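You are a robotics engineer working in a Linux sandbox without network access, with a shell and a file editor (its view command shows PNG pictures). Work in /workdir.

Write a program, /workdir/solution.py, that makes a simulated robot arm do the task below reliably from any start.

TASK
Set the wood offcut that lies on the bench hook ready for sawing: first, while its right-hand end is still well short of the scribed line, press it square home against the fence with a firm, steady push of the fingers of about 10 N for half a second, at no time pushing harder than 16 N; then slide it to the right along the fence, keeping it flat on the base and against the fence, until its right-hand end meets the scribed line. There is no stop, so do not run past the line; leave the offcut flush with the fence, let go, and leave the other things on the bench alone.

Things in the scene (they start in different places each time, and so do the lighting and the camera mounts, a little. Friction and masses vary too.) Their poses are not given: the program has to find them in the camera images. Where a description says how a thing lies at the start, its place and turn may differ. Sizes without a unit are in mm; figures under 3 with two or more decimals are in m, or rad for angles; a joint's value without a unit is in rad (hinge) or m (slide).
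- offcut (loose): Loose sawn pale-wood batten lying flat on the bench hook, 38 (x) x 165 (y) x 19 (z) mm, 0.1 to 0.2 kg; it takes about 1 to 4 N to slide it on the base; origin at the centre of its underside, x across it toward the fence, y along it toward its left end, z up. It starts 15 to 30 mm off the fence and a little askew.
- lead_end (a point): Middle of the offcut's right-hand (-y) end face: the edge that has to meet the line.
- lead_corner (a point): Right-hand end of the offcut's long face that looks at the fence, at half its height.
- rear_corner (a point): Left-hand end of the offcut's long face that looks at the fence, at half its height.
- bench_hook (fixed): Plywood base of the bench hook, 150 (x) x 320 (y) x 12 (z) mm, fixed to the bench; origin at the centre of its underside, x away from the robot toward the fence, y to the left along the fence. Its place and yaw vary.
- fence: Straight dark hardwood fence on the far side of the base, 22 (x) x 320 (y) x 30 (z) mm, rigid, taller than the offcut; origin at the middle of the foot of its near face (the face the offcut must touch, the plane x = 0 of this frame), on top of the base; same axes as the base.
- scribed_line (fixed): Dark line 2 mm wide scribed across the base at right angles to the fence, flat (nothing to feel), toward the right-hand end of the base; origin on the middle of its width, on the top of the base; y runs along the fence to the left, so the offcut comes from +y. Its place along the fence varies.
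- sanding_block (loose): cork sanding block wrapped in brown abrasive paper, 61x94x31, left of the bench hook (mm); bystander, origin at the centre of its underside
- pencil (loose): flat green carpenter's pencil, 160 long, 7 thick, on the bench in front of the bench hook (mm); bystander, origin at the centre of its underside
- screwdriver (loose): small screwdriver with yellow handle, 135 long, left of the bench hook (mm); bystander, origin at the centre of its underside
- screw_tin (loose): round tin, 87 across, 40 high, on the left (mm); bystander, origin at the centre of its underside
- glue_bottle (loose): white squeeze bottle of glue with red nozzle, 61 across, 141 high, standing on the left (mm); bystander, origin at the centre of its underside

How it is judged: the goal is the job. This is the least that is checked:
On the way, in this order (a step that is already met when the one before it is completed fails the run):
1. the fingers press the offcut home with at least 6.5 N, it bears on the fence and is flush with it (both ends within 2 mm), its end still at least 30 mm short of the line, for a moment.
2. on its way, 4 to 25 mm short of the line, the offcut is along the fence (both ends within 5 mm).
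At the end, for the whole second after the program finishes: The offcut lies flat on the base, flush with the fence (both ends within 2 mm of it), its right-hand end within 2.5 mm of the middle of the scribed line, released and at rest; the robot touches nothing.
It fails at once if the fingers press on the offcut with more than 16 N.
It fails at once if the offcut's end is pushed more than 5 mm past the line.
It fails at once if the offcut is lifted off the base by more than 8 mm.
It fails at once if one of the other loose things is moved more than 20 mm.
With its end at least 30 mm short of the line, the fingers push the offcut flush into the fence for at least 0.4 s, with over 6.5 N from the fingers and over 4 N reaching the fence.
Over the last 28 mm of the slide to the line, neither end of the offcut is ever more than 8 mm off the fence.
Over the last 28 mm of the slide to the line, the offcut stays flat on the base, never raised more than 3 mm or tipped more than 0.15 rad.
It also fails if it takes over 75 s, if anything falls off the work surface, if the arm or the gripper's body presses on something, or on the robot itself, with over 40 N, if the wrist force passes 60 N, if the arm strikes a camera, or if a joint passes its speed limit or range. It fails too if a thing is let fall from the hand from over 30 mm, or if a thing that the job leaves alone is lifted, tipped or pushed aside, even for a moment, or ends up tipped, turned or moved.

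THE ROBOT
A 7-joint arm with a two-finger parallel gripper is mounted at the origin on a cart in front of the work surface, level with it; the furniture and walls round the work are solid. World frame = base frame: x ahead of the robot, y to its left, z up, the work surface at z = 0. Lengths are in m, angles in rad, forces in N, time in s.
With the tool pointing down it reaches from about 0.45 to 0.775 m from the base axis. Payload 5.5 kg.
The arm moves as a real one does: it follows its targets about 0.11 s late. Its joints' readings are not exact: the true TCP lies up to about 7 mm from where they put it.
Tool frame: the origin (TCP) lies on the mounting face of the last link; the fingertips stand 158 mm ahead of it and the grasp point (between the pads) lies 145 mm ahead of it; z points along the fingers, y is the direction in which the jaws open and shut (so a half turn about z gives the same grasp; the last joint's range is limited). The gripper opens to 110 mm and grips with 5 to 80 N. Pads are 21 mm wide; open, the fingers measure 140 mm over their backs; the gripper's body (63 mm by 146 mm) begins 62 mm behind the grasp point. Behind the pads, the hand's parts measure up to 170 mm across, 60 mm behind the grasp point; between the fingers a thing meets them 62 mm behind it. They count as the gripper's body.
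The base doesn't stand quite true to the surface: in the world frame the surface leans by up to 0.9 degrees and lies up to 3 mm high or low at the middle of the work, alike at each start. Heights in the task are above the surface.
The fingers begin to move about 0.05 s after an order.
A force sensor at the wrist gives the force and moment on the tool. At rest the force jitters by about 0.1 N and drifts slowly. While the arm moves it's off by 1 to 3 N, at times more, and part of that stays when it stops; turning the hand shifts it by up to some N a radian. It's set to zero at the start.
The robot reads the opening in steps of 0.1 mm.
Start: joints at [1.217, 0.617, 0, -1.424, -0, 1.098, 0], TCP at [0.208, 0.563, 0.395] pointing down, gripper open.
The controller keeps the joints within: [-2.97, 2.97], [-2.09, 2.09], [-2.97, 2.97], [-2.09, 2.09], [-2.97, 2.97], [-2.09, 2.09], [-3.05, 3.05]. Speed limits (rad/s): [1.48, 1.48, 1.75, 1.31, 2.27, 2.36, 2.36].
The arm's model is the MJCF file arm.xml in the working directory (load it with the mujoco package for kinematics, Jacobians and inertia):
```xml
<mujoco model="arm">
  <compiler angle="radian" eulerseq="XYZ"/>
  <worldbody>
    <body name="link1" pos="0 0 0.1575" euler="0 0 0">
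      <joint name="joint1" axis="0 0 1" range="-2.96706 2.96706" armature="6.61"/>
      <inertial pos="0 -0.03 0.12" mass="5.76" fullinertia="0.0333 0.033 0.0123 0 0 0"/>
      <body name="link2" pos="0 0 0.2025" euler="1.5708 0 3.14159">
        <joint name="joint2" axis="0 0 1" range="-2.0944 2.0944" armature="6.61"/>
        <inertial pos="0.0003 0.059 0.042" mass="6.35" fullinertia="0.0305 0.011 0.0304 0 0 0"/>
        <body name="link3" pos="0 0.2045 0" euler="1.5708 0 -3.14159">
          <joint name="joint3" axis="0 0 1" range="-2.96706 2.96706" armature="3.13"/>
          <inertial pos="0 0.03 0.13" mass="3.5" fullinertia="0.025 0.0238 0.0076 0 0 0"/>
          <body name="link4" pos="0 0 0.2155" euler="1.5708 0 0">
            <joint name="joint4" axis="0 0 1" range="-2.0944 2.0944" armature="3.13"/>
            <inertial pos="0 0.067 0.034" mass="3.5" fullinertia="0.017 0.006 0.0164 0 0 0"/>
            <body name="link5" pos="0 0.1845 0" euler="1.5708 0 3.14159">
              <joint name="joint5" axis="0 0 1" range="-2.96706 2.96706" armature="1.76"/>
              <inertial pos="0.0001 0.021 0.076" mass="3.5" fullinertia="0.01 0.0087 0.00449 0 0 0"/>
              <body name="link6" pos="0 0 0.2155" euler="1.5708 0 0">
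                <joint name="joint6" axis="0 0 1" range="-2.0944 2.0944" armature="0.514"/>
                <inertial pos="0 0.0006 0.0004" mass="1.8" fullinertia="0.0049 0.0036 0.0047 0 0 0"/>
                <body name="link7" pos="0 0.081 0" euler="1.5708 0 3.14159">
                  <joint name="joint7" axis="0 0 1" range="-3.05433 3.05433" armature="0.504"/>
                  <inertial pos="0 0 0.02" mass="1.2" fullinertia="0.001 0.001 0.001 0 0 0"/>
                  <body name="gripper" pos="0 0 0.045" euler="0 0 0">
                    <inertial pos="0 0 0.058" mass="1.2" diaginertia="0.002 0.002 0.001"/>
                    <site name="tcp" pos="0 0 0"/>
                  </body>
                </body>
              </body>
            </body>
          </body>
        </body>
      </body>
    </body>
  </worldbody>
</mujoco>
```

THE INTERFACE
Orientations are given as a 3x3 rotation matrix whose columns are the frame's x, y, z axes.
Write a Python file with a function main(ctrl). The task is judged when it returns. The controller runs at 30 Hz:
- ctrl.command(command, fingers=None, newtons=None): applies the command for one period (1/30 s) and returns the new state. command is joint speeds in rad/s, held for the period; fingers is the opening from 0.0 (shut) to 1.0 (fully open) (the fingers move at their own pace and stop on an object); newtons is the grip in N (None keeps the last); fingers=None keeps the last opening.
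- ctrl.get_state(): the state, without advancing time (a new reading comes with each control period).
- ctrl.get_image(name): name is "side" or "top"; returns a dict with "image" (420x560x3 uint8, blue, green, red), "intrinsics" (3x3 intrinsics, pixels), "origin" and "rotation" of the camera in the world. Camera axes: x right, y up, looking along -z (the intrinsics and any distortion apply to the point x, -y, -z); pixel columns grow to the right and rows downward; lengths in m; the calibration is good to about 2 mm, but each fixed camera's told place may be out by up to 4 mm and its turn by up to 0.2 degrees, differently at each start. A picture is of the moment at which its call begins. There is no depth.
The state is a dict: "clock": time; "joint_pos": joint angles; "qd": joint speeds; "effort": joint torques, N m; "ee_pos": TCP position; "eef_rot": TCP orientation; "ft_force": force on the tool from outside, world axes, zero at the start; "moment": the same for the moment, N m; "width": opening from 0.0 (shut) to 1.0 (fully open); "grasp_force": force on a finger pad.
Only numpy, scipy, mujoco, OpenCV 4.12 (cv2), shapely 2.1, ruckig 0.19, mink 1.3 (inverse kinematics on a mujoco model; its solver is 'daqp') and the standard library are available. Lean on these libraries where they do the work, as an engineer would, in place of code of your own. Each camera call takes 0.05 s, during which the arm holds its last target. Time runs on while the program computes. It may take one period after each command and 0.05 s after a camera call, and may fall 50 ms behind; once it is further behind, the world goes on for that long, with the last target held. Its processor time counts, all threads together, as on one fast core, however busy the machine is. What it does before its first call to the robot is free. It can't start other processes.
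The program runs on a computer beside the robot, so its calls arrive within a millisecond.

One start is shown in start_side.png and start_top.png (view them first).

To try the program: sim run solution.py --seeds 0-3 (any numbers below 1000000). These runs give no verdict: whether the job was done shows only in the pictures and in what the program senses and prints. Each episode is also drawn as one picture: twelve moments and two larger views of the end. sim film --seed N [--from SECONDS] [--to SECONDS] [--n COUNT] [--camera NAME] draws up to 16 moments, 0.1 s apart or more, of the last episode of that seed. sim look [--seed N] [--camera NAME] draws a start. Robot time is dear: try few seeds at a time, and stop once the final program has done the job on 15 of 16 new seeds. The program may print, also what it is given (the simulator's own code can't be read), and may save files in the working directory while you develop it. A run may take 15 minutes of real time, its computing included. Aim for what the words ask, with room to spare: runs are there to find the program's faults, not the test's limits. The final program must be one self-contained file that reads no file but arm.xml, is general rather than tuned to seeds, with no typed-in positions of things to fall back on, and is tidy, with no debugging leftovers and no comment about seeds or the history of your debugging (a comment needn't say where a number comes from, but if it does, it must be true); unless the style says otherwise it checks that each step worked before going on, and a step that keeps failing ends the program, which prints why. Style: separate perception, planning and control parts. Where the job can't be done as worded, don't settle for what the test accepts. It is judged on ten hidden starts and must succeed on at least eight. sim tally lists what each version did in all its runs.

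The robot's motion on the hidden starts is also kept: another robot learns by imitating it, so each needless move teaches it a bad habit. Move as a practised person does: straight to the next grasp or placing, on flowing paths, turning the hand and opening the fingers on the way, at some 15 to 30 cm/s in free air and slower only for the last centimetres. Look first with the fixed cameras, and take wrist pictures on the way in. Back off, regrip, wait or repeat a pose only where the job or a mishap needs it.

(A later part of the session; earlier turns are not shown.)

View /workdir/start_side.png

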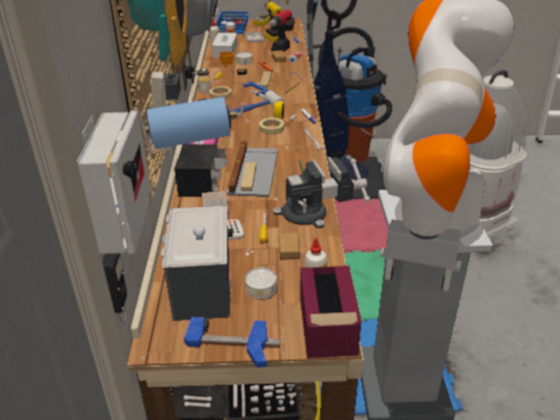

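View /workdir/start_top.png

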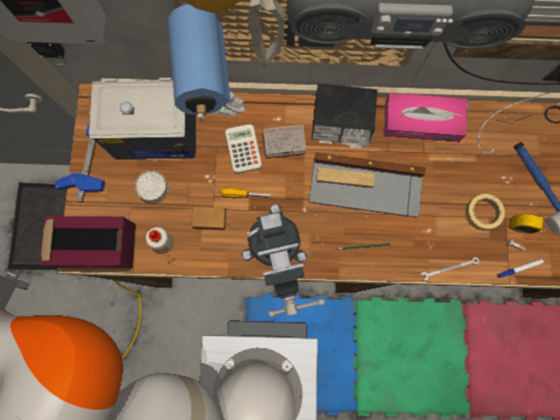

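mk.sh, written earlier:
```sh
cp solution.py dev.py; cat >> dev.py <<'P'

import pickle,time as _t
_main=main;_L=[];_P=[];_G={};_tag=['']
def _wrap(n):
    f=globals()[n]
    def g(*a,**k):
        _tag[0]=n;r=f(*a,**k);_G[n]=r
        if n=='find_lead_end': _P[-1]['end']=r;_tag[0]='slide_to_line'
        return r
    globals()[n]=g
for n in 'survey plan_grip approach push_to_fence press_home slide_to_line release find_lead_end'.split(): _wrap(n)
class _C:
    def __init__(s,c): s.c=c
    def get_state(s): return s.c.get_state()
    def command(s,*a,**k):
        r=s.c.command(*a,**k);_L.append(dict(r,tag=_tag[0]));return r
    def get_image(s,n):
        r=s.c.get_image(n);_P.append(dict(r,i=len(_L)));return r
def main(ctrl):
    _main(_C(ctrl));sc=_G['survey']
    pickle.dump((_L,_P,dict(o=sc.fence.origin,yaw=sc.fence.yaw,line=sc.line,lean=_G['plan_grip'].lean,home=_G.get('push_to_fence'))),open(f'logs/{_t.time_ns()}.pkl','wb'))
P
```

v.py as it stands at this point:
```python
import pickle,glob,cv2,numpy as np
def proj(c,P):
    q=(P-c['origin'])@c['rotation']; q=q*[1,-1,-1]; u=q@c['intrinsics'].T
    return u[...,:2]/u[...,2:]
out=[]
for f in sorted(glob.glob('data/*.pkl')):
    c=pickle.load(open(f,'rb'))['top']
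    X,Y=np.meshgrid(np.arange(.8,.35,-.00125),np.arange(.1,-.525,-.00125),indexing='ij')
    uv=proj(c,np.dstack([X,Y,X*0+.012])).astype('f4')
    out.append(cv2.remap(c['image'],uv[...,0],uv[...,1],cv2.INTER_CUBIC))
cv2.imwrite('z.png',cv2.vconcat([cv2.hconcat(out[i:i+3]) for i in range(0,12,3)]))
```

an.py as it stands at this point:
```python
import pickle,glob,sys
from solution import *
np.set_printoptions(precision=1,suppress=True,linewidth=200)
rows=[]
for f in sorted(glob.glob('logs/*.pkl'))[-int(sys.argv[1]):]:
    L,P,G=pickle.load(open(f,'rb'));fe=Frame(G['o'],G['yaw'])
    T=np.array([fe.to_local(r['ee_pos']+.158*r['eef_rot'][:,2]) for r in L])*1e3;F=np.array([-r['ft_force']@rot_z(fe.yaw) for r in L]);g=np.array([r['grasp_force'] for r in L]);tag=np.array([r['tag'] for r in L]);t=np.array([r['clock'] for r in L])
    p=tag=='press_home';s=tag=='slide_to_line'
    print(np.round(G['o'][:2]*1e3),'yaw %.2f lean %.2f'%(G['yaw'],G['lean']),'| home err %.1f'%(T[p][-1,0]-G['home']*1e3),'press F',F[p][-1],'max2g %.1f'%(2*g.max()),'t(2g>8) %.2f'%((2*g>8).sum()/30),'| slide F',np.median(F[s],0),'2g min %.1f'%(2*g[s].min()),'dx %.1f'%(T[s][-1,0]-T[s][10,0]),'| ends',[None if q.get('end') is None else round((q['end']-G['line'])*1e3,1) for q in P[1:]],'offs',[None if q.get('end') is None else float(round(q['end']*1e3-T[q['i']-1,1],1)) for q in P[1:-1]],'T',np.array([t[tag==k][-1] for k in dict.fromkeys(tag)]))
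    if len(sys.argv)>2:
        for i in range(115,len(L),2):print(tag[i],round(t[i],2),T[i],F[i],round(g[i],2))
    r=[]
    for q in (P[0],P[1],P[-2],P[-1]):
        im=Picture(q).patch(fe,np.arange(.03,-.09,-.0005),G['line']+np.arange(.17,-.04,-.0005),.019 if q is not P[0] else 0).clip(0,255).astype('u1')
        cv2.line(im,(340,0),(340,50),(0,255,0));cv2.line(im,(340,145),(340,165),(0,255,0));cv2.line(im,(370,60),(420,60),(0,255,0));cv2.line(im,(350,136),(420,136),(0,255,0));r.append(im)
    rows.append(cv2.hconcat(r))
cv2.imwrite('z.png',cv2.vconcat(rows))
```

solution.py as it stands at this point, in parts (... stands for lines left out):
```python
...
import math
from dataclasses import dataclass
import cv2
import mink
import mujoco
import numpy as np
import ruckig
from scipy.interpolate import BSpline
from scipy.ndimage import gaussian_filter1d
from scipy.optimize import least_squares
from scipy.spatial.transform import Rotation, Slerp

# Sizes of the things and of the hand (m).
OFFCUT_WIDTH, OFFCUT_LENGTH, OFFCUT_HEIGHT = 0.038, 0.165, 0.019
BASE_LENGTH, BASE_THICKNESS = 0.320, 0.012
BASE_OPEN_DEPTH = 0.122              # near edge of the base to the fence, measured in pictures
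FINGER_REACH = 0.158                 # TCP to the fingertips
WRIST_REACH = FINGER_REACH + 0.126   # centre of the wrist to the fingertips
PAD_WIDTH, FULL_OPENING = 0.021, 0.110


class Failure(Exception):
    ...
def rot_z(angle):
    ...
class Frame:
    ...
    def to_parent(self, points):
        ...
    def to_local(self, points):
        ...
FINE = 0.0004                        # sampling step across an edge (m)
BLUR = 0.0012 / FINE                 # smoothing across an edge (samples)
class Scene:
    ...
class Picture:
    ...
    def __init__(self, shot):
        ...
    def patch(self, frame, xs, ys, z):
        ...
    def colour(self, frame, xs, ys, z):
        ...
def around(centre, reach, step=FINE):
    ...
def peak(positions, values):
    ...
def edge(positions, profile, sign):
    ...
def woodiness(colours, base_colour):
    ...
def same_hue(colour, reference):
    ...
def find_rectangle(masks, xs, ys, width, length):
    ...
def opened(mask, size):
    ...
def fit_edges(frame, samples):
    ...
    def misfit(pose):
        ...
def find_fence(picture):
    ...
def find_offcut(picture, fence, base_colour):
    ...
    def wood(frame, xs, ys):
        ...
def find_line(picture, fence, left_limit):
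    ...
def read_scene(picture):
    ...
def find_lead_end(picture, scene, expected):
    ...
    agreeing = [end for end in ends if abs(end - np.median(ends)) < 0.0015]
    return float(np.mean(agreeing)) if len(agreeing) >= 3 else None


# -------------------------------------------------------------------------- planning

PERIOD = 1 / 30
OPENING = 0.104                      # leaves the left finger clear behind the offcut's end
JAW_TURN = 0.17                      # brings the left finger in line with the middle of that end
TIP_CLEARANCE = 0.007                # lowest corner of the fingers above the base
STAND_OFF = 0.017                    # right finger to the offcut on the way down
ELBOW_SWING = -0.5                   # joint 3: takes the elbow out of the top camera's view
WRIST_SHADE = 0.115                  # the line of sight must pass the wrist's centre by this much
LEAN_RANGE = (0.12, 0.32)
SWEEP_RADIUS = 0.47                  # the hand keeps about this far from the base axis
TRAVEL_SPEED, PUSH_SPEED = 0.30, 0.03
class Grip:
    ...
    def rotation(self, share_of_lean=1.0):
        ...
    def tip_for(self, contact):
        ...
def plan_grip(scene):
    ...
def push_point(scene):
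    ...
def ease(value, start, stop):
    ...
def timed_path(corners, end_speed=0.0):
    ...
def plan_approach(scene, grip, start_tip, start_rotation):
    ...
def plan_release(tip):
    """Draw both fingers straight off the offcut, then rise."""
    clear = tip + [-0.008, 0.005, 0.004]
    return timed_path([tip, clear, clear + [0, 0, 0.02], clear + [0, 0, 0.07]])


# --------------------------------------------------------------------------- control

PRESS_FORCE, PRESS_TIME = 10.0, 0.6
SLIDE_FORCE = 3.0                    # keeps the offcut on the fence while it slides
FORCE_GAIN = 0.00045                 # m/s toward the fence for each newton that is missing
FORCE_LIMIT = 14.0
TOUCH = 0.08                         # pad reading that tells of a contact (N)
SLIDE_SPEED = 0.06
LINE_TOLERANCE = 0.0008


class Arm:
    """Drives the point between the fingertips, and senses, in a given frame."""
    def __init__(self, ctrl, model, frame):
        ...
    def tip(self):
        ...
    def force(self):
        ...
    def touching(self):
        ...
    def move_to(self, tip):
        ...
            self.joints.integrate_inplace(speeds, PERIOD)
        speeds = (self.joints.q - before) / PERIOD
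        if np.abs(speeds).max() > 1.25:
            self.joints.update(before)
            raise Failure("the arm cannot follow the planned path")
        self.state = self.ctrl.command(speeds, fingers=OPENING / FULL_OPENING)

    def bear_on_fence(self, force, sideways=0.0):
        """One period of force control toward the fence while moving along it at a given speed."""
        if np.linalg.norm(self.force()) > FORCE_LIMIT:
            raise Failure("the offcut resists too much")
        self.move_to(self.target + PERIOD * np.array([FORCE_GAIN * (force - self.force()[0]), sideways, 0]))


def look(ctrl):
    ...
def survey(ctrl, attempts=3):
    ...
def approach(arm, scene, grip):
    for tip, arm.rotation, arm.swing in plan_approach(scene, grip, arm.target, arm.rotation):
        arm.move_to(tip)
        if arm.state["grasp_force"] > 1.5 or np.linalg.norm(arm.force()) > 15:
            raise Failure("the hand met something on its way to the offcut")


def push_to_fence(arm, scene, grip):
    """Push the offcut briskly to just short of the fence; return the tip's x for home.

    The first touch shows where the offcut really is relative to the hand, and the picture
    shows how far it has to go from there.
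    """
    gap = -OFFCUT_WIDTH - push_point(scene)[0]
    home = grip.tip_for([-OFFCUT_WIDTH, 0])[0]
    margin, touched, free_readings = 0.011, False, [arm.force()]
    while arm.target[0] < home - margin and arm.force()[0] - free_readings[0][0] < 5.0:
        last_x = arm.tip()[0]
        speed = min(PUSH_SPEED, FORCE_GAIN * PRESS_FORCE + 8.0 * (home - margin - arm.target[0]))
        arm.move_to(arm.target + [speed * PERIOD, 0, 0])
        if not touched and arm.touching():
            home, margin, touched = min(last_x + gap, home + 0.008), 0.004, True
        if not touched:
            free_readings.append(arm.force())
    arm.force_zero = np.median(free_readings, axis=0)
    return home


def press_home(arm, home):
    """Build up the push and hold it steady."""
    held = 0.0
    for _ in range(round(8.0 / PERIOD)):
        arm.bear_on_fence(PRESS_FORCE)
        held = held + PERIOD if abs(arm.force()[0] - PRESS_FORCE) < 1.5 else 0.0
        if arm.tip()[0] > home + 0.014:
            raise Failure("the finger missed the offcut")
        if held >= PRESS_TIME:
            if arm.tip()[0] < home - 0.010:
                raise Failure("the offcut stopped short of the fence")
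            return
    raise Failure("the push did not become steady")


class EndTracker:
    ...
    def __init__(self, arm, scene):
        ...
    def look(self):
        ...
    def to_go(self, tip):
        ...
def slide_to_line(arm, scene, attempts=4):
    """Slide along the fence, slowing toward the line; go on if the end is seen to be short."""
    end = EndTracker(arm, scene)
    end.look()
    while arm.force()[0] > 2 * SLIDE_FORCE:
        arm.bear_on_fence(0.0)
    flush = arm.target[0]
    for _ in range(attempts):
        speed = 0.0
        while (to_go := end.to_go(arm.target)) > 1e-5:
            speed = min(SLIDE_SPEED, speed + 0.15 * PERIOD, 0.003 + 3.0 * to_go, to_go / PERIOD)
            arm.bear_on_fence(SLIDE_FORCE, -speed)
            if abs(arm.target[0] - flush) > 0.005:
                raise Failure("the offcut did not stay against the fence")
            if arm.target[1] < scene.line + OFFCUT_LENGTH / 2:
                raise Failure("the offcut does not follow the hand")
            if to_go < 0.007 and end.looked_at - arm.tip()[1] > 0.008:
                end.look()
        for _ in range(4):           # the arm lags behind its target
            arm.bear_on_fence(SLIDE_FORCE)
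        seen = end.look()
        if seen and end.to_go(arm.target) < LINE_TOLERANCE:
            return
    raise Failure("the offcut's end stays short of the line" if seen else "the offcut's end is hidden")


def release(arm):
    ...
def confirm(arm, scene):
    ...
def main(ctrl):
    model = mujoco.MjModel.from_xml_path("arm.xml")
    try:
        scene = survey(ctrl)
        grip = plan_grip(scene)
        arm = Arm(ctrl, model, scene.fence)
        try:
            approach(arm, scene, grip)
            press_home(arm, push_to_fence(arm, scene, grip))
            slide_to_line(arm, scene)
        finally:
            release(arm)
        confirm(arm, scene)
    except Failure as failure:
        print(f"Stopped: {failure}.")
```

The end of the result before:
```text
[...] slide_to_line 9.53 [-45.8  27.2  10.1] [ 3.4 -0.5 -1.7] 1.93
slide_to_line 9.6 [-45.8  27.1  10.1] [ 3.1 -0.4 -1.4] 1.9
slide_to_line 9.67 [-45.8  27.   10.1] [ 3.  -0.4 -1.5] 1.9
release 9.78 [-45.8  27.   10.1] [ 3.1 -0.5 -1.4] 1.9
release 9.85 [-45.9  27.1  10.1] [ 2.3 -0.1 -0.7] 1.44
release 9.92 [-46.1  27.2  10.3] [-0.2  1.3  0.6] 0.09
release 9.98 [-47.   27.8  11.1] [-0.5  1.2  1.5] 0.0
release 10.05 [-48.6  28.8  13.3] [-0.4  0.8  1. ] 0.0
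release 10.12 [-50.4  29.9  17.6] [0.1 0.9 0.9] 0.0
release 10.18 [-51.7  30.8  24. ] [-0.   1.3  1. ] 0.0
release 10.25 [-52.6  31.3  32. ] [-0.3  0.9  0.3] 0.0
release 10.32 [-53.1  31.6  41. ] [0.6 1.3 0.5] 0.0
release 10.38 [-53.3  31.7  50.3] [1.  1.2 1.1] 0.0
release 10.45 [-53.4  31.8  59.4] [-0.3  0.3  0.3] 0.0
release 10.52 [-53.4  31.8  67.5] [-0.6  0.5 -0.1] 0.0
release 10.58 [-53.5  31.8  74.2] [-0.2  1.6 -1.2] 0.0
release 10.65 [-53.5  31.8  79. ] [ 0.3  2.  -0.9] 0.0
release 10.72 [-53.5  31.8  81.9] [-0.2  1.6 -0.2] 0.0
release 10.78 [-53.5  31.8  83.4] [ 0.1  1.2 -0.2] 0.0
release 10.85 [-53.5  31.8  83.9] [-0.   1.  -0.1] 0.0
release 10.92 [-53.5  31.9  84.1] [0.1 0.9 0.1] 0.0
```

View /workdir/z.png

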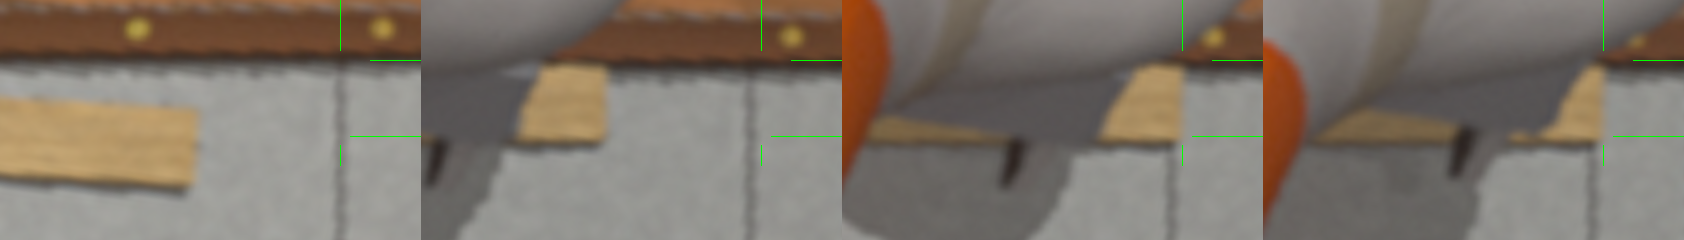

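```bash
cd /workdir; cat > t3.py <<'E'
import pickle,glob
from solution import *
np.set_printoptions(precision=1,suppress=True,linewidth=220)
for f in sorted(glob.glob('data/*.pkl')):
    p=Picture(pickle.load(open(f,'rb'))['top']);sc=read_scene(p);fe=sc.fence
    xs=around(.011,.009);ys=around(0,.14)
    g=p.patch(fe,xs,ys,.030)[...,1];r=[]
    for y in(-.125,0,.125):
        m=abs(ys-y)<.012;w=np.clip(g[:,m]-.6*g[:,m].max(),0,None);r+=[(w.sum(1)@xs)/w.sum(),(w.sum(0)@ys[m])/w.sum()]
    xs=around(0,.008);e=edge(xs,p.patch(fe,xs,np.linspace(-.14,-.04,40),0)[...,0].mean(1),-1)
    xs=around(0,.005);e2=edge(xs,p.patch(fe,xs,np.linspace(-.14,.14,140),.03)[...,2].mean(1),1)
    o=sc.offcut;of=Frame(fe.to_parent(o.origin),fe.yaw+o.yaw);xs=around(-.019,.006);e3=edge(xs,p.patch(of,xs,np.linspace(-.07,.07,70),.019)[...,2].mean(1),1)
    print('screws',np.array(r)*1e3,'foot, top edge, offcut near',np.array([e,e2,e3])*1e3,'gaps',np.array([o.to_parent([.019,s*.0825,0])[0] for s in(-1,1)])*1e3)
L,P,G=pickle.load(open(sorted(glob.glob('logs/*.pkl'))[-1],'rb'));fe=Frame(G['o'],G['yaw'])
p=Picture(P[1]);ys=P[1]['end']+np.linspace(.004,.025,20)
for c,s in((0,-1),(-.038,1)):
    xs=around(c,.008);print(edge(xs,p.patch(fe,xs,ys,.019)[...,2].mean(1),s))
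E
python t3.py; sim film --seed 6 --from 9 --to 12.3 --n 4 --camera side
```

```text
screws [   9.8 -120.4    9.8   -0.4    9.3  119.3] foot, top edge, offcut near [ -0.1  -2.  -18.6] gaps [-15.6 -19.6]
screws [   8.6 -119.5    9.    -0.9   10.1  120.2] foot, top edge, offcut near [ -3.   -2.4 -18.7] gaps [-22.1 -30.5]
screws [  10.3 -120.6    9.5   -0.8   11.4  119.9] foot, top edge, offcut near [ -0.3  -2.  -18.2] gaps [-31.5 -28. ]
screws [   8.7 -121.1    9.4   -0.9    9.6  118.7] foot, top edge, offcut near [ -0.9  -2.4 -18.8] gaps [-18.9 -18.7]
screws [   8.6 -119.8    8.7   -0.7    8.8  118.2] foot, top edge, offcut near [ -1.   -2.5 -18.2] gaps [-29.3 -34.7]
screws [   9.4 -119.6    9.    -0.4    9.4  119.3] foot, top edge, offcut near [ -1.7  -2.7 -18.3] gaps [-23.6 -36.2]
screws [  10.4 -121.3    9.5   -0.9    9.7  119.6] foot, top edge, offcut near [ -1.6  -1.5 -18.3] gaps [-27.8 -17.9]
screws [   9.1 -120.     9.6   -1.2    9.5  119.8] foot, top edge, offcut near [ -0.7  -2.2 -18.3] gaps [-23.3 -16.6]
screws [   9.3 -120.2    9.4   -0.3    9.2  118.9] foot, top edge, offcut near [ -0.5  -1.9 -18.4] gaps [-30.6 -22.2]
screws [   9.4 -120.3    9.3   -1.1    9.4  119. ] foot, top edge, offcut near [ -1.1  -2.1 -18.9] gaps [-18.7 -18.3]
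screws [  10.  -120.3    9.4   -0.9    9.2  119.2] foot, top edge, offcut near [ -0.5  -1.9 -18.6] gaps [-32.3 -28. ]
screws [   9.2 -120.1    9.5   -0.5    9.5  119.2] foot, top edge, offcut near [ -0.6  -1.9 -18.1] gaps [-14.3 -25.2]
-0.003050011193752287
-0.039520236957073206
picture: /workdir/pics/part_0_6.png
```

```bash
cd /workdir; cat > t4.py <<'E'
import pickle,glob
from solution import *
np.set_printoptions(precision=2,suppress=True,linewidth=220)
import matplotlib
E
cat > t4.py <<'E'
import pickle,glob
from solution import *
np.set_printoptions(precision=2,suppress=True,linewidth=220)
prof=[];pe=[]
for f in sorted(glob.glob('data/*.pkl')):
    p=Picture(pickle.load(open(f,'rb'))['top']);sc=read_scene(p);fe=sc.fence
    ys=around(sc.line,.015);g=p.patch(fe,np.arange(-.11,-.01,.002),ys,0).mean(0)
    l=[peak(ys,-gaussian_filter1d(g[:,c],3))-sc.line for c in range(3)]
    xs=around(0,.008);g=p.patch(fe,xs,np.linspace(-.14,-.04,40),0).mean(1);e=[edge(xs,g[:,c],-1) for c in range(3)]
    xs=around(-.122,.008);g=p.patch(fe,xs,np.linspace(-.14,.14,140),0).mean(1);n=[edge(xs,g[:,c],1)+.122 for c in range(3)]
    o=sc.offcut;of=Frame(fe.to_parent(o.origin),fe.yaw+o.yaw);r=[]
    for s in(-1,1):
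        ys=around(s*.0825,.006);g=p.patch(of,around(0,.012,.002),ys,.019).mean(0);r+=[edge(ys,woodiness(g,sc.base_colour),-s)-s*.0825,edge(ys,g[:,0],s)-s*.0825]
    print('line',np.array(l)*1e3,'foot',np.array(e)*1e3,'near',np.array(n)*1e3,'ends',np.array(r)*1e3)
    prof.append(p.patch(fe,np.arange(-.012,.042,.002),np.linspace(-.11,-.02,40),0).mean(1))
print(np.c_[np.arange(-12,42,2),np.mean(prof,0)].round())
E
python t4.py
```

View /workdir/pics/part_0_6.png

```text
line [-0.   -0.01  0.  ] foot [-0.09 -0.2  -0.44] near [-0.01  0.82  1.82] ends [ 0.06 -0.85 -0.08  0.78]
line [-0.03 -0.04 -0.01] foot [-3.   -3.19 -3.58] near [0.01 0.83 1.69] ends [-0.15 -0.18  0.17  3.76]
line [-0.03 -0.02 -0.03] foot [-0.32 -0.51 -0.76] near [0.   0.83 1.68] ends [ 0.36  0.33 -0.37  1.34]
line [-0.02 -0.01 -0.01] foot [-0.94 -1.02 -1.26] near [0.01 0.68 1.39] ends [-0.74 -4.55  0.77  1.99]
line [-0.03 -0.03 -0.04] foot [-1.04 -1.14 -1.27] near [-0.03  0.77  1.61] ends [ 0.21  0.41 -0.24  2.57]
line [-0.03 -0.02 -0.03] foot [-1.7  -1.8  -2.03] near [-0.    0.74  1.59] ends [ 0.7   0.75 -0.69  1.74]
line [-0.02 -0.03 -0.03] foot [-1.65 -1.93 -2.41] near [0.03 0.6  1.36] ends [-0.1  -0.27  0.09  2.56]
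line [-0.   -0.03 -0.01] foot [-0.69 -0.87 -1.09] near [0.02 0.8  1.58] ends [ 0.17  0.24 -0.18  2.08]
line [0.01 0.01 0.01] foot [-0.47 -0.63 -0.9 ] near [-0.02  0.77  1.73] ends [-0.02 -0.02  0.    2.77]
line [-0.01  0.02  0.01] foot [-1.13 -1.39 -1.75] near [-0.01  0.63  1.29] ends [-0.13 -0.09  0.12  2.82]
line [-0.   -0.01 -0.01] foot [-0.47 -0.6  -0.78] near [-0.    0.53  1.21] ends [-0.04 -4.08  0.05  1.3 ]
line [-0.03 -0.04 -0.03] foot [-0.57 -0.67 -0.79] near [0.02 0.88 1.79] ends [ 0.2   0.14 -0.21  3.24]
Traceback (most recent call last):
  File "/workdir/t4.py", line 16, in <module>
    print(np.c_[np.arange(-12,42,2),np.mean(prof,0)].round())
          ~~~~~^^^^^^^^^^^^^^^^^^^^^^^^^^^^^^^^^^^^^
ValueError: all the input array dimensions except for the concatenation axis must match exactly, but along dimension 0, the array at index 0 has size 27 and the array at index 1 has size 28
```

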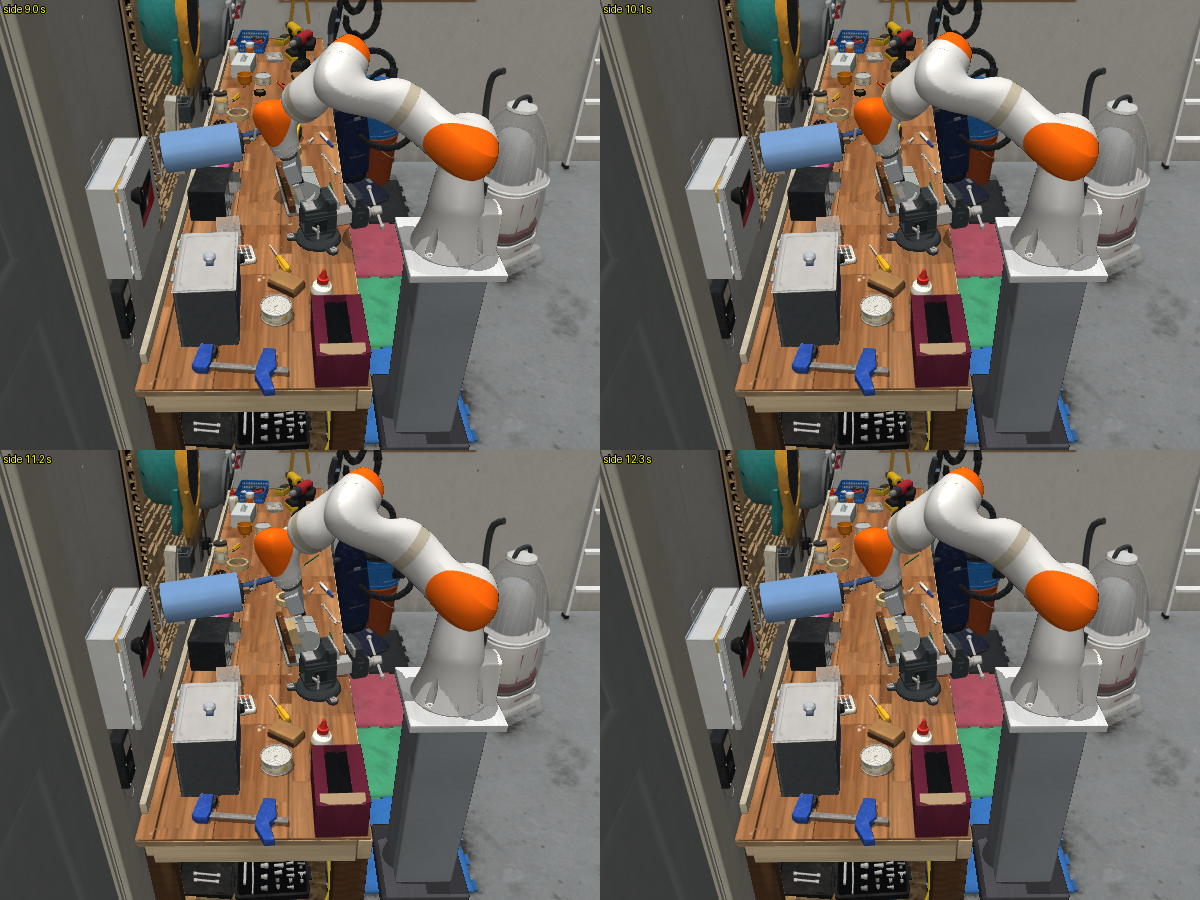

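```bash
cd /workdir; sed -i -e 's/^BASE_OPEN_DEPTH = 0.122/BASE_OPEN_DEPTH = 0.120/' -e 's/arm.tip()\[1\] > 0.008/arm.tip()[1] > 0.012/' -e 's/PRESS_TIME = 10.0, 0.6/PRESS_TIME = 10.0, 0.5/' -e 's/PRESS_FORCE) < 1.5/PRESS_FORCE) < 1.0/' solution.py; sed -i 's/else round((q\[.end.\]-G\[.line.\])\*1e3,1)/else float(round((q["end"]-G["line"])*1e3,1))/' an.py; sh mk.sh; sim run dev.py --seeds 1-4 | grep -v drawn; sim run dev.py --seeds 10-11 | grep -v drawn; python an.py 6
```

View /workdir/z.png

```text
seed 1: ran (12.88 s)
  peaks (forces smoothed over 0.04 s; joint_speed as a share of its limit): {'wrist_N': 10.45, 'joint_speed': 0.46}
  printed:
    Done: the offcut's end lies +1.0 mm from the line (+ is short).
seed 2: ran (12.08 s)
  peaks (forces smoothed over 0.04 s; joint_speed as a share of its limit): {'wrist_N': 11.41, 'joint_speed': 0.53}
  printed:
    Done: the offcut's end lies +0.4 mm from the line (+ is short).
seed 3: ran (12.85 s)
  peaks (forces smoothed over 0.04 s; joint_speed as a share of its limit): {'wrist_N': 11.23, 'joint_speed': 0.48}
  printed:
    Done: the offcut's end lies +0.6 mm from the line (+ is short).
seed 4: ran (13.38 s)
  peaks (forces smoothed over 0.04 s; joint_speed as a share of its limit): {'wrist_N': 11.31, 'joint_speed': 0.53}
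  printed:
    Done: the offcut's end lies +1.0 mm from the line (+ is short).
4 run
seed 10: ran (12.82 s)
  peaks (forces smoothed over 0.04 s; joint_speed as a share of its limit): {'wrist_N': 11.3, 'joint_speed': 0.46}
  printed:
    Done: the offcut's end lies +0.2 mm from the line (+ is short).
seed 11: ran (12.98 s)
  peaks (forces smoothed over 0.04 s; joint_speed as a share of its limit): {'wrist_N': 11.14, 'joint_speed': 0.47}
  printed:
    Done: the offcut's end lies -0.2 mm from the line (+ is short).
2 run
[ 593. -261.] yaw 0.18 lean 0.24 | home err 1.5 press F [10.9 -0.6 -3.8] max2g 10.4 t(2g>8) 0.80 | slide F [ 4.3 -1.7 -1.7] 2g min 3.1 dx -0.4 | ends [83.0, 8.4, 1.0, 1.0] offs [-136.0, -136.0, -135.1] T [ 4.2  5.4  7.6 10.2 11.5]
[ 607. -294.] yaw 0.03 lean 0.19 | home err 0.8 press F [10.2  0.1 -4.8] max2g 10.9 t(2g>8) 0.77 | slide F [ 3.7 -0.9 -1.1] 2g min 3.4 dx -0.5 | ends [89.4, 8.7, 0.6, 0.6] offs [-135.4, -135.4, -135.1] T [ 4.2  5.5  7.5 10.2 11.5]
[ 639. -293.] yaw 0.00 lean 0.13 | home err 0.6 press F [10.6  0.1 -5.4] max2g 10.7 t(2g>8) 0.73 | slide F [ 3.9 -1.1 -1.4] 2g min 3.1 dx -0.2 | ends [68.3, 9.4, 0.4, 0.4] offs [-135.7, -135.3, -135.2] T [ 4.3  5.1  7.   9.4 10.7]
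[ 571. -393.] yaw -0.17 lean 0.18 | home err 0.6 press F [ 9.7 -2.4 -4.7] max2g 10.9 t(2g>8) 0.77 | slide F [ 2.8 -2.9 -1.2] 2g min 2.8 dx -0.1 | ends [92.4, 7.6, 1.1, 1.0] offs [-135.3, -135.5, -134.3] T [ 4.5  6.   8.  10.8 12. ]
[ 583. -307.] yaw -0.14 lean 0.14 | home err 1.3 press F [ 9.9 -1.2 -5.2] max2g 10.7 t(2g>8) 0.77 | slide F [ 3.1 -1.7 -0.1] 2g min 2.7 dx -0.2 | ends [91.0, 9.3, 0.3, 0.2] offs [-135.8, -134.7, -134.5] T [ 4.2  5.3  7.3 10.2 11.5]
[ 585. -364.] yaw -0.19 lean 0.12 | home err 0.7 press F [10.5 -0.9 -5.3] max2g 10.4 t(2g>8) 0.73 | slide F [ 3.8 -1.3 -1.1] 2g min 2.8 dx -0.3 | ends [74.1, 9.8, -0.1, -0.2] offs [-135.9, -135.0, -135.2] T [ 4.4  6.   7.8 10.3 11.6]
```

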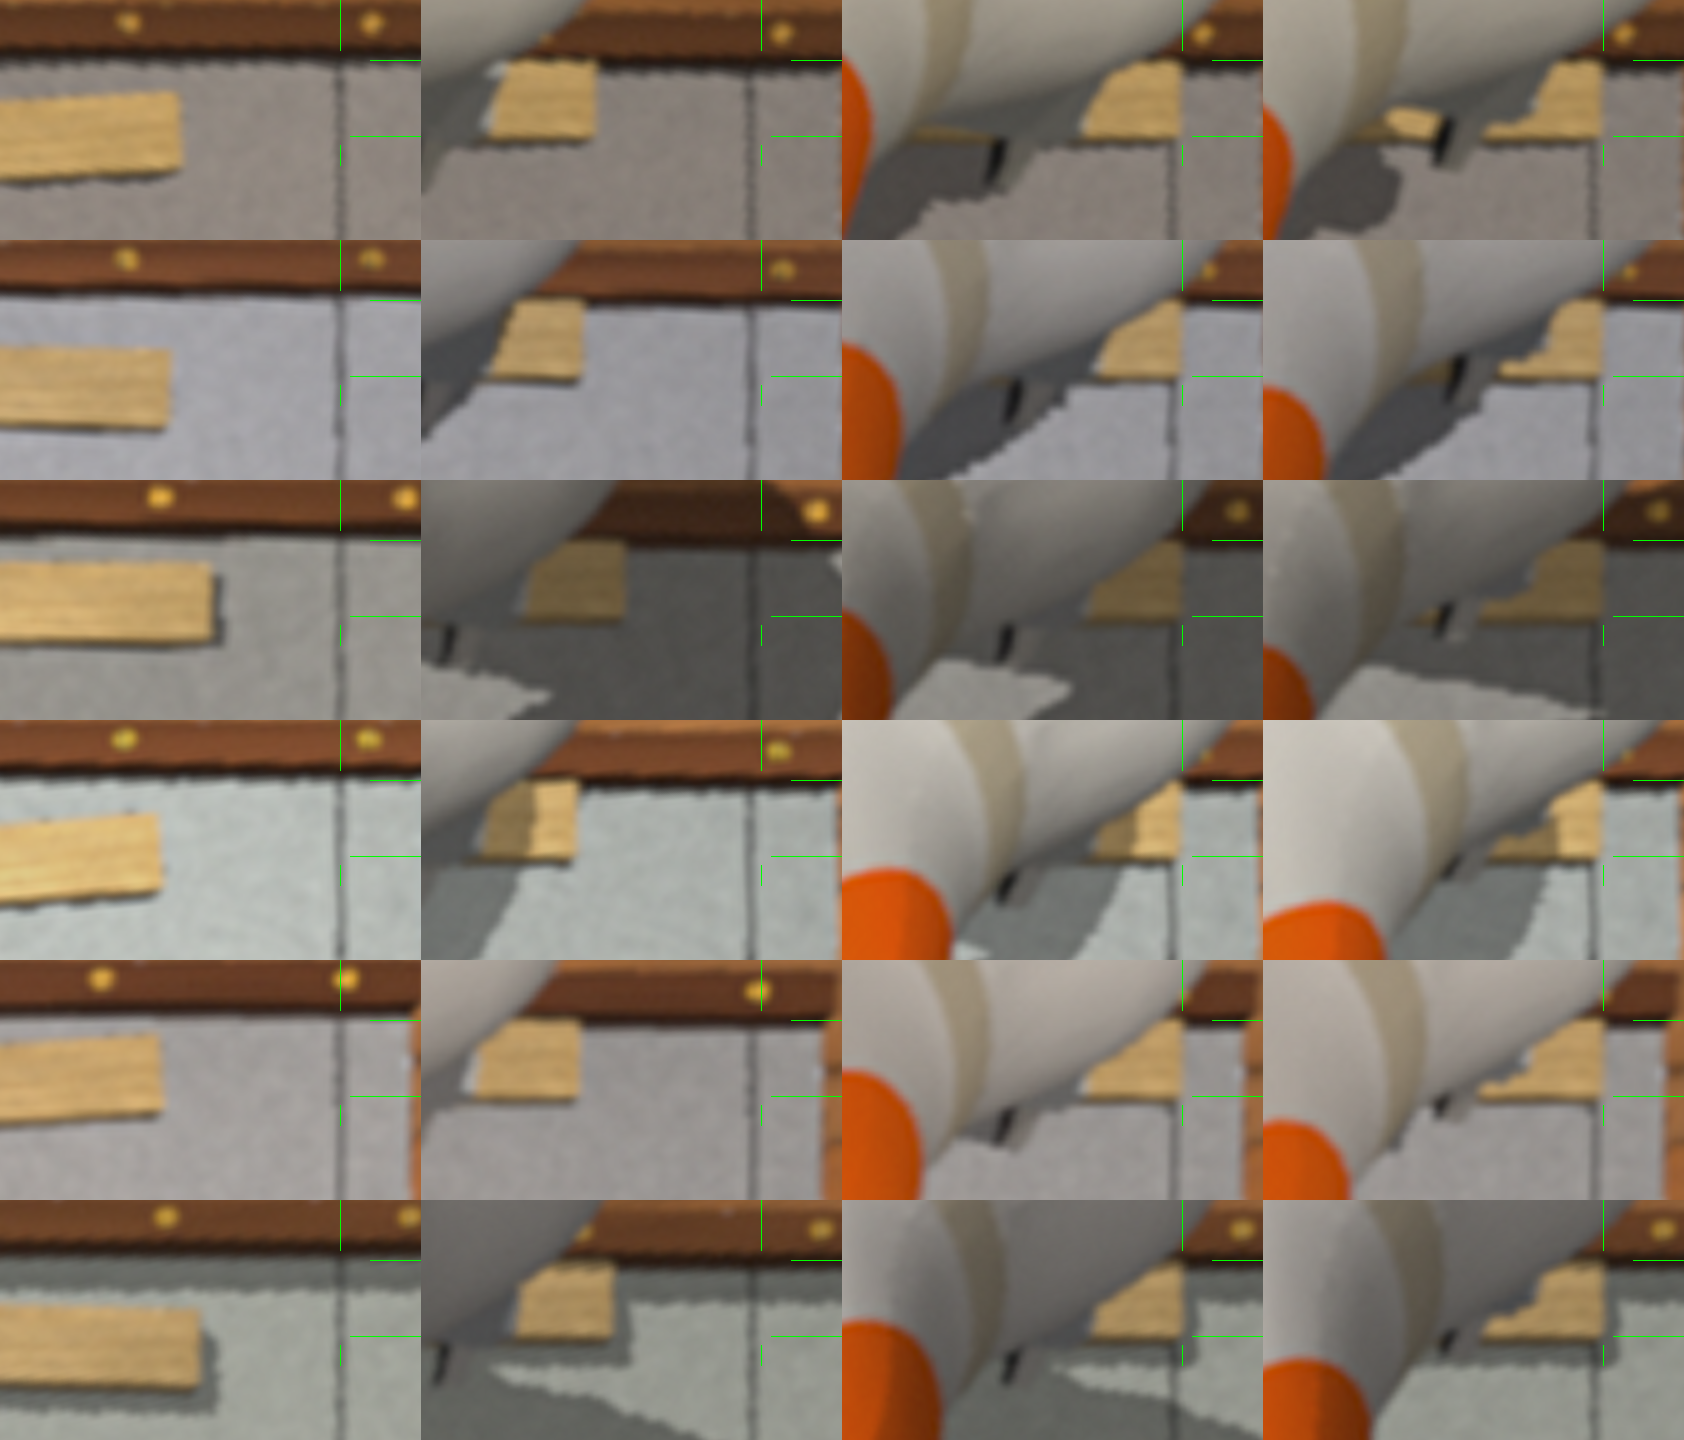

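```bash
cd /workdir; python - <<'E'
s=open('solution.py').read()
s=s.replace('OPENING = 0.104 ','OPENING = 0.100 ')
s=s.replace('''FORCE_LIMIT = 14.0
''','''DOWN_FORCE, DOWN_GAIN = 2.0, 0.0001  # the same pair, downward, while pressing home
FORCE_LIMIT = 14.0
''')
s=s.replace('''force, sideways=0.0):
        """One period of force control toward the fence while moving along it at a given speed."""''','''force, sideways=0.0, upward=0.0):
        """One period of force control toward the fence, with given speeds in the other directions."""''')
s=s.replace('''        self.move_to(self.target + PERIOD * np.array([FORCE_GAIN * (force - self.force()[0]), sideways, 0]))''','''        forward = FORCE_GAIN * (force - self.force()[0])
        self.move_to(self.target + PERIOD * np.array([forward, sideways, upward]))''')
s=s.replace('''    """Build up the push and hold it steady."""''','''    """Build up the push and hold it steady, easing off the part that bears on the base."""''')
s=s.replace('''        arm.bear_on_fence(PRESS_FORCE)
''','''        arm.bear_on_fence(PRESS_FORCE, upward=DOWN_GAIN * max(0.0, -arm.force()[2] - DOWN_FORCE))
''')
s=s.replace('''DOWN_FORCE, DOWN_GAIN = 2.0, 0.0001  # the same pair, downward, while pressing home''','''DOWN_FORCE = 2.0                     # how hard the press may bear down on the base
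DOWN_GAIN = 0.0001                   # m/s upward for each newton more than that''')
s=s.replace("arm.bear_on_fence(SLIDE_FORCE, -speed)","arm.bear_on_fence(SLIDE_FORCE, sideways=-speed)")
open('solution.py','w').write(s)
E
sh mk.sh; sim run dev.py --seeds 2 | grep -v drawn
sed -i 's/^    flush = arm.target\[0\]/    arm.move_to(arm.target-[.001,0,0]); globals()["FORCE_GAIN"]=0; flush = arm.target[0]/' dev.py; sim run dev.py --seeds 4 | grep -v drawn; python an.py 1 v | tail -75;  python an.py 2
python - <<'E'
import pickle,glob,numpy as np
for f in sorted(glob.glob('logs/*.pkl')):
    L,P,G=pickle.load(open(f,'rb'));g=np.array([r['grasp_force'] for r in L if r['tag']=='push_to_fence']);a=np.array([r['grasp_force'] for r in L if r['tag']=='approach'])
    print('free max',a.max().round(3),'push 2g',(2*np.median(g[g>.03])).round(2),'min after touch',g[np.argmax(g>.03):].min().round(2),'free ticks',np.argmax(g>.03),'home',round(G['home']*1e3,1))
E
```

View /workdir/z.png

```text
seed 2: ran (12.08 s)
  peaks (forces smoothed over 0.04 s; joint_speed as a share of its limit): {'wrist_N': 10.6, 'joint_speed': 0.53}
  printed:
    Done: the offcut's end lies +0.4 mm from the line (+ is short).
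1 run
seed 4: ran (14.03 s)
  peaks (forces smoothed over 0.04 s; joint_speed as a share of its limit): {'wrist_N': 10.54, 'joint_speed': 0.54}
  printed:
    Done: the offcut's end lies +0.3 mm from the line (+ is short).
1 run
press_home 7.52 [-33.4 111.4   8.9] [ 9.2 -1.9 -3.8] 5.0
press_home 7.58 [-33.4 111.4   9. ] [ 9.3 -2.1 -3.7] 5.11
press_home 7.65 [-33.4 111.4   9. ] [ 9.3 -2.1 -3.7] 5.17
press_home 7.72 [-33.4 111.4   9. ] [ 9.5 -2.  -3.5] 5.2
press_home 7.78 [-33.4 111.4   9. ] [ 9.5 -2.1 -3.5] 5.21
press_home 7.85 [-33.4 111.4   9. ] [ 9.4 -2.1 -3.3] 5.22
press_home 7.92 [-33.4 111.4   9. ] [ 9.6 -2.1 -3.1] 5.23
press_home 7.98 [-33.4 111.4   9. ] [ 9.5 -2.2 -3.1] 5.24
slide_to_line 8.1 [-33.4 111.5   9. ] [ 9.1 -2.  -2.8] 4.98
slide_to_line 8.17 [-33.4 111.5   9. ] [ 6.8 -1.8 -2. ] 3.8
slide_to_line 8.23 [-33.5 111.5   9. ] [ 4.4 -2.2 -1.5] 2.73
slide_to_line 8.3 [-33.9 111.4   9. ] [ 0.4 -2.5 -0.7] 0.42
slide_to_line 8.37 [-34.1 111.    9.1] [-0.2 -1.9 -0.1] 0.01
slide_to_line 8.43 [-34.2 110.2   9.1] [-0.1 -1.8 -0.1] 0.0
slide_to_line 8.5 [-34.2 108.7   9.1] [ 0.5 -1.7  0. ] 0.0
slide_to_line 8.57 [-34.2 106.5   9.1] [ 0.2 -1.6  0.4] 0.0
slide_to_line 8.63 [-34.2 103.7   9.1] [-0.1 -1.1  0.5] 0.0
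slide_to_line 8.7 [-34.2 100.2   9.1] [-0.5 -1.7  0. ] 0.0
slide_to_line 8.77 [-34.2  96.3   9.1] [-0.7 -1.8  0.1] 0.0
slide_to_line 8.83 [-34.2  92.3   9.1] [-0.1 -1.9  0.2] 0.0
slide_to_line 8.9 [-34.2  88.4   9.1] [-1.  -2.9 -0.1] 0.13
slide_to_line 8.97 [-34.2  84.4   9.1] [-1.5 -2.3  0. ] 0.2
slide_to_line 9.03 [-34.2  80.4   9.1] [-0.4 -1.8 -0. ] 0.19
slide_to_line 9.1 [-34.2  76.4   9.1] [-0.8 -1.5 -0.8] 0.18
slide_to_line 9.17 [-34.2  72.4   9.1] [ 0.1 -1.6 -1.1] 0.18
slide_to_line 9.23 [-34.2  68.4   9.1] [-0.9 -1.3  0. ] 0.17
slide_to_line 9.3 [-34.2  64.4   9.1] [-0.7 -1.8  0.2] 0.17
slide_to_line 9.37 [-34.2  60.4   9.1] [-0.6 -1.9 -0.2] 0.16
slide_to_line 9.43 [-34.2  56.4   9.1] [ 0.3 -2.2  0.3] 0.16
slide_to_line 9.5 [-34.2  52.4   9.1] [-0.4 -1.5  0.2] 0.16
slide_to_line 9.57 [-34.2  48.4   9.1] [-0.2 -1.3 -0.4] 0.16
slide_to_line 9.63 [-34.2  44.4   9.1] [-0.9 -2.  -0.1] 0.16
slide_to_line 9.7 [-34.2  40.4   9.1] [-0.2 -1.4 -0.3] 0.16
slide_to_line 9.77 [-34.2  36.5   9.1] [-0.2 -1.4 -0.3] 0.15
slide_to_line 9.83 [-34.2  33.    9.1] [-0.8 -1.2  0.4] 0.15
slide_to_line 9.9 [-34.2  30.1   9.1] [ 0.7 -0.9 -0.2] 0.15
slide_to_line 9.97 [-34.2  27.8   9.1] [-0.3 -0.7  0. ] 0.15
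slide_to_line 10.08 [-34.3  24.9   9.1] [ 0.3 -1.5  0.4] 0.14
slide_to_line 10.15 [-34.2  23.8   9.1] [ 0.1 -2.2  0.2] 0.17
slide_to_line 10.22 [-34.2  22.    9.1] [-0.3 -3.  -0.2] 0.17
slide_to_line 10.28 [-34.2  19.4   9.1] [-0.1 -1.9  0.4] 0.17
slide_to_line 10.35 [-34.2  16.2   9.1] [-0.1 -2.2  0.9] 0.18
slide_to_line 10.42 [-34.2  12.6   9.1] [ 0.3 -1.8  0.6] 0.15
slide_to_line 10.48 [-34.2   9.3   9.1] [ 0.1 -1.3  0.4] 0.15
slide_to_line 10.55 [-34.2   6.5   9.1] [ 0.2 -1.4  0.1] 0.15
slide_to_line 10.62 [-34.2   4.3   9.1] [ 0.  -1.6  0.3] 0.15
slide_to_line 10.73 [-34.3   1.9   9.1] [-0.3 -1.4  0.6] 0.16
slide_to_line 10.8 [-34.2   0.9   9.1] [-0.4 -1.4  0.4] 0.16
slide_to_line 10.87 [-34.2  -0.1   9.1] [ 0.1 -1.7  0.1] 0.15
slide_to_line 10.93 [-34.2  -0.9   9.1] [-0.3 -2.   0.3] 0.16
slide_to_line 11.0 [-34.2  -1.6   9.1] [-0.4 -2.1  0.2] 0.16
slide_to_line 11.07 [-34.2  -2.2   9.1] [-0.3 -2.1 -0.2] 0.16
slide_to_line 11.13 [-34.2  -2.7   9.1] [-0.2 -1.9 -0.1] 0.16
slide_to_line 11.2 [-34.2  -3.1   9.1] [-0.2 -1.8  0.3] 0.16
slide_to_line 11.27 [-34.2  -3.4   9.1] [-0.2 -1.9 -0. ] 0.16
slide_to_line 11.33 [-34.2  -3.6   9.1] [-0.1 -1.7  0.2] 0.16
slide_to_line 11.4 [-34.2  -3.7   9.1] [-0.1 -1.9  0.1] 0.16
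release 11.52 [-34.2  -3.7   9.1] [-0.2 -2.   0.1] 0.16
release 11.58 [-34.3  -3.7   9.1] [-0.4 -1.7  0.1] 0.1
release 11.65 [-34.7  -3.5   9.3] [-0.8 -1.4  0.2] 0.0
release 11.72 [-35.7  -2.9  10.1] [-0.9 -1.7  0.7] 0.0
release 11.78 [-37.3  -1.9  12.3] [-0.8 -1.2  1.2] 0.0
release 11.85 [-39.1  -0.7  16.6] [-0.1 -0.7  0.7] 0.0
release 11.92 [-40.4   0.1  23. ] [ 0.5 -1.2 -0. ] 0.0
release 11.98 [-41.3   0.6  31. ] [-0.8 -1.4 -0.2] 0.0
release 12.05 [-41.7   1.   40. ] [ 0.  -0.6  0.1] 0.0
release 12.12 [-41.9   1.1  49.3] [-0.4 -1.2  0.2] 0.0
release 12.18 [-42.1   1.2  58.4] [-0.  -2.  -1.2] 0.0
release 12.25 [-42.1   1.2  66.5] [-0.5 -2.6 -0.3] 0.0
release 12.32 [-42.1   1.2  73.2] [ 0.4 -1.7 -1.8] 0.0
release 12.38 [-42.1   1.2  78. ] [-0.5 -0.6 -2.2] 0.0
release 12.45 [-42.1   1.2  81. ] [-0.3 -1.2 -0.7] 0.0
release 12.52 [-42.1   1.2  82.4] [-0.4 -1.2 -0.5] 0.0
release 12.58 [-42.2   1.2  82.9] [-0.4 -1.4 -0.1] 0.0
release 12.65 [-42.2   1.2  83.1] [-0.4 -1.6 -0.1] 0.0
[ 639. -293.] yaw 0.00 lean 0.14 | home err 0.7 press F [10.5  0.1 -3.6] max2g 10.3 t(2g>8) 0.77 | slide F [ 3.9 -0.8 -0. ] 2g min 3.0 dx -0.3 | ends [68.3, 9.4, 0.4, 0.4] offs [-133.7, -133.3, -133.2] T [ 4.3  5.1  7.1  9.4 10.7]
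[ 571. -393.] yaw -0.17 lean 0.19 | home err 0.6 press F [ 9.5 -2.2 -3.1] max2g 10.5 t(2g>8) 0.77 | slide F [-0.2 -1.8  0. ] 2g min 0.0 dx -0.1 | ends [92.4, 31.0, 7.7, 0.5, 0.3] offs [-133.3, -110.0, -110.9, -110.1] T [ 4.5  6.   8.  11.4 12.7]
free max 0.0 push 2g 0.47 min after touch 0.12 free ticks 13 home -43.7
free max 0.0 push 2g 0.31 min after touch 0.12 free ticks 16 home -40.1
free max 0.0 push 2g 0.38 min after touch 0.09 free ticks 15 home -40.6
free max 0.0 push 2g 0.32 min after touch 0.11 free ticks 12 home -43.0
free max 0.0 push 2g 0.49 min after touch 0.07 free ticks 21 home -33.5
free max 0.0 push 2g 0.35 min after touch 0.16 free ticks 16 home -39.1
free max 0.0 push 2g 0.32 min after touch 0.07 free ticks 22 home -32.9
free max 0.0 push 2g 0.32 min after touch 0.1 free ticks 12 home -43.4
free max 0.0 push 2g 0.49 min after touch 0.07 free ticks 21 home -34.0
```

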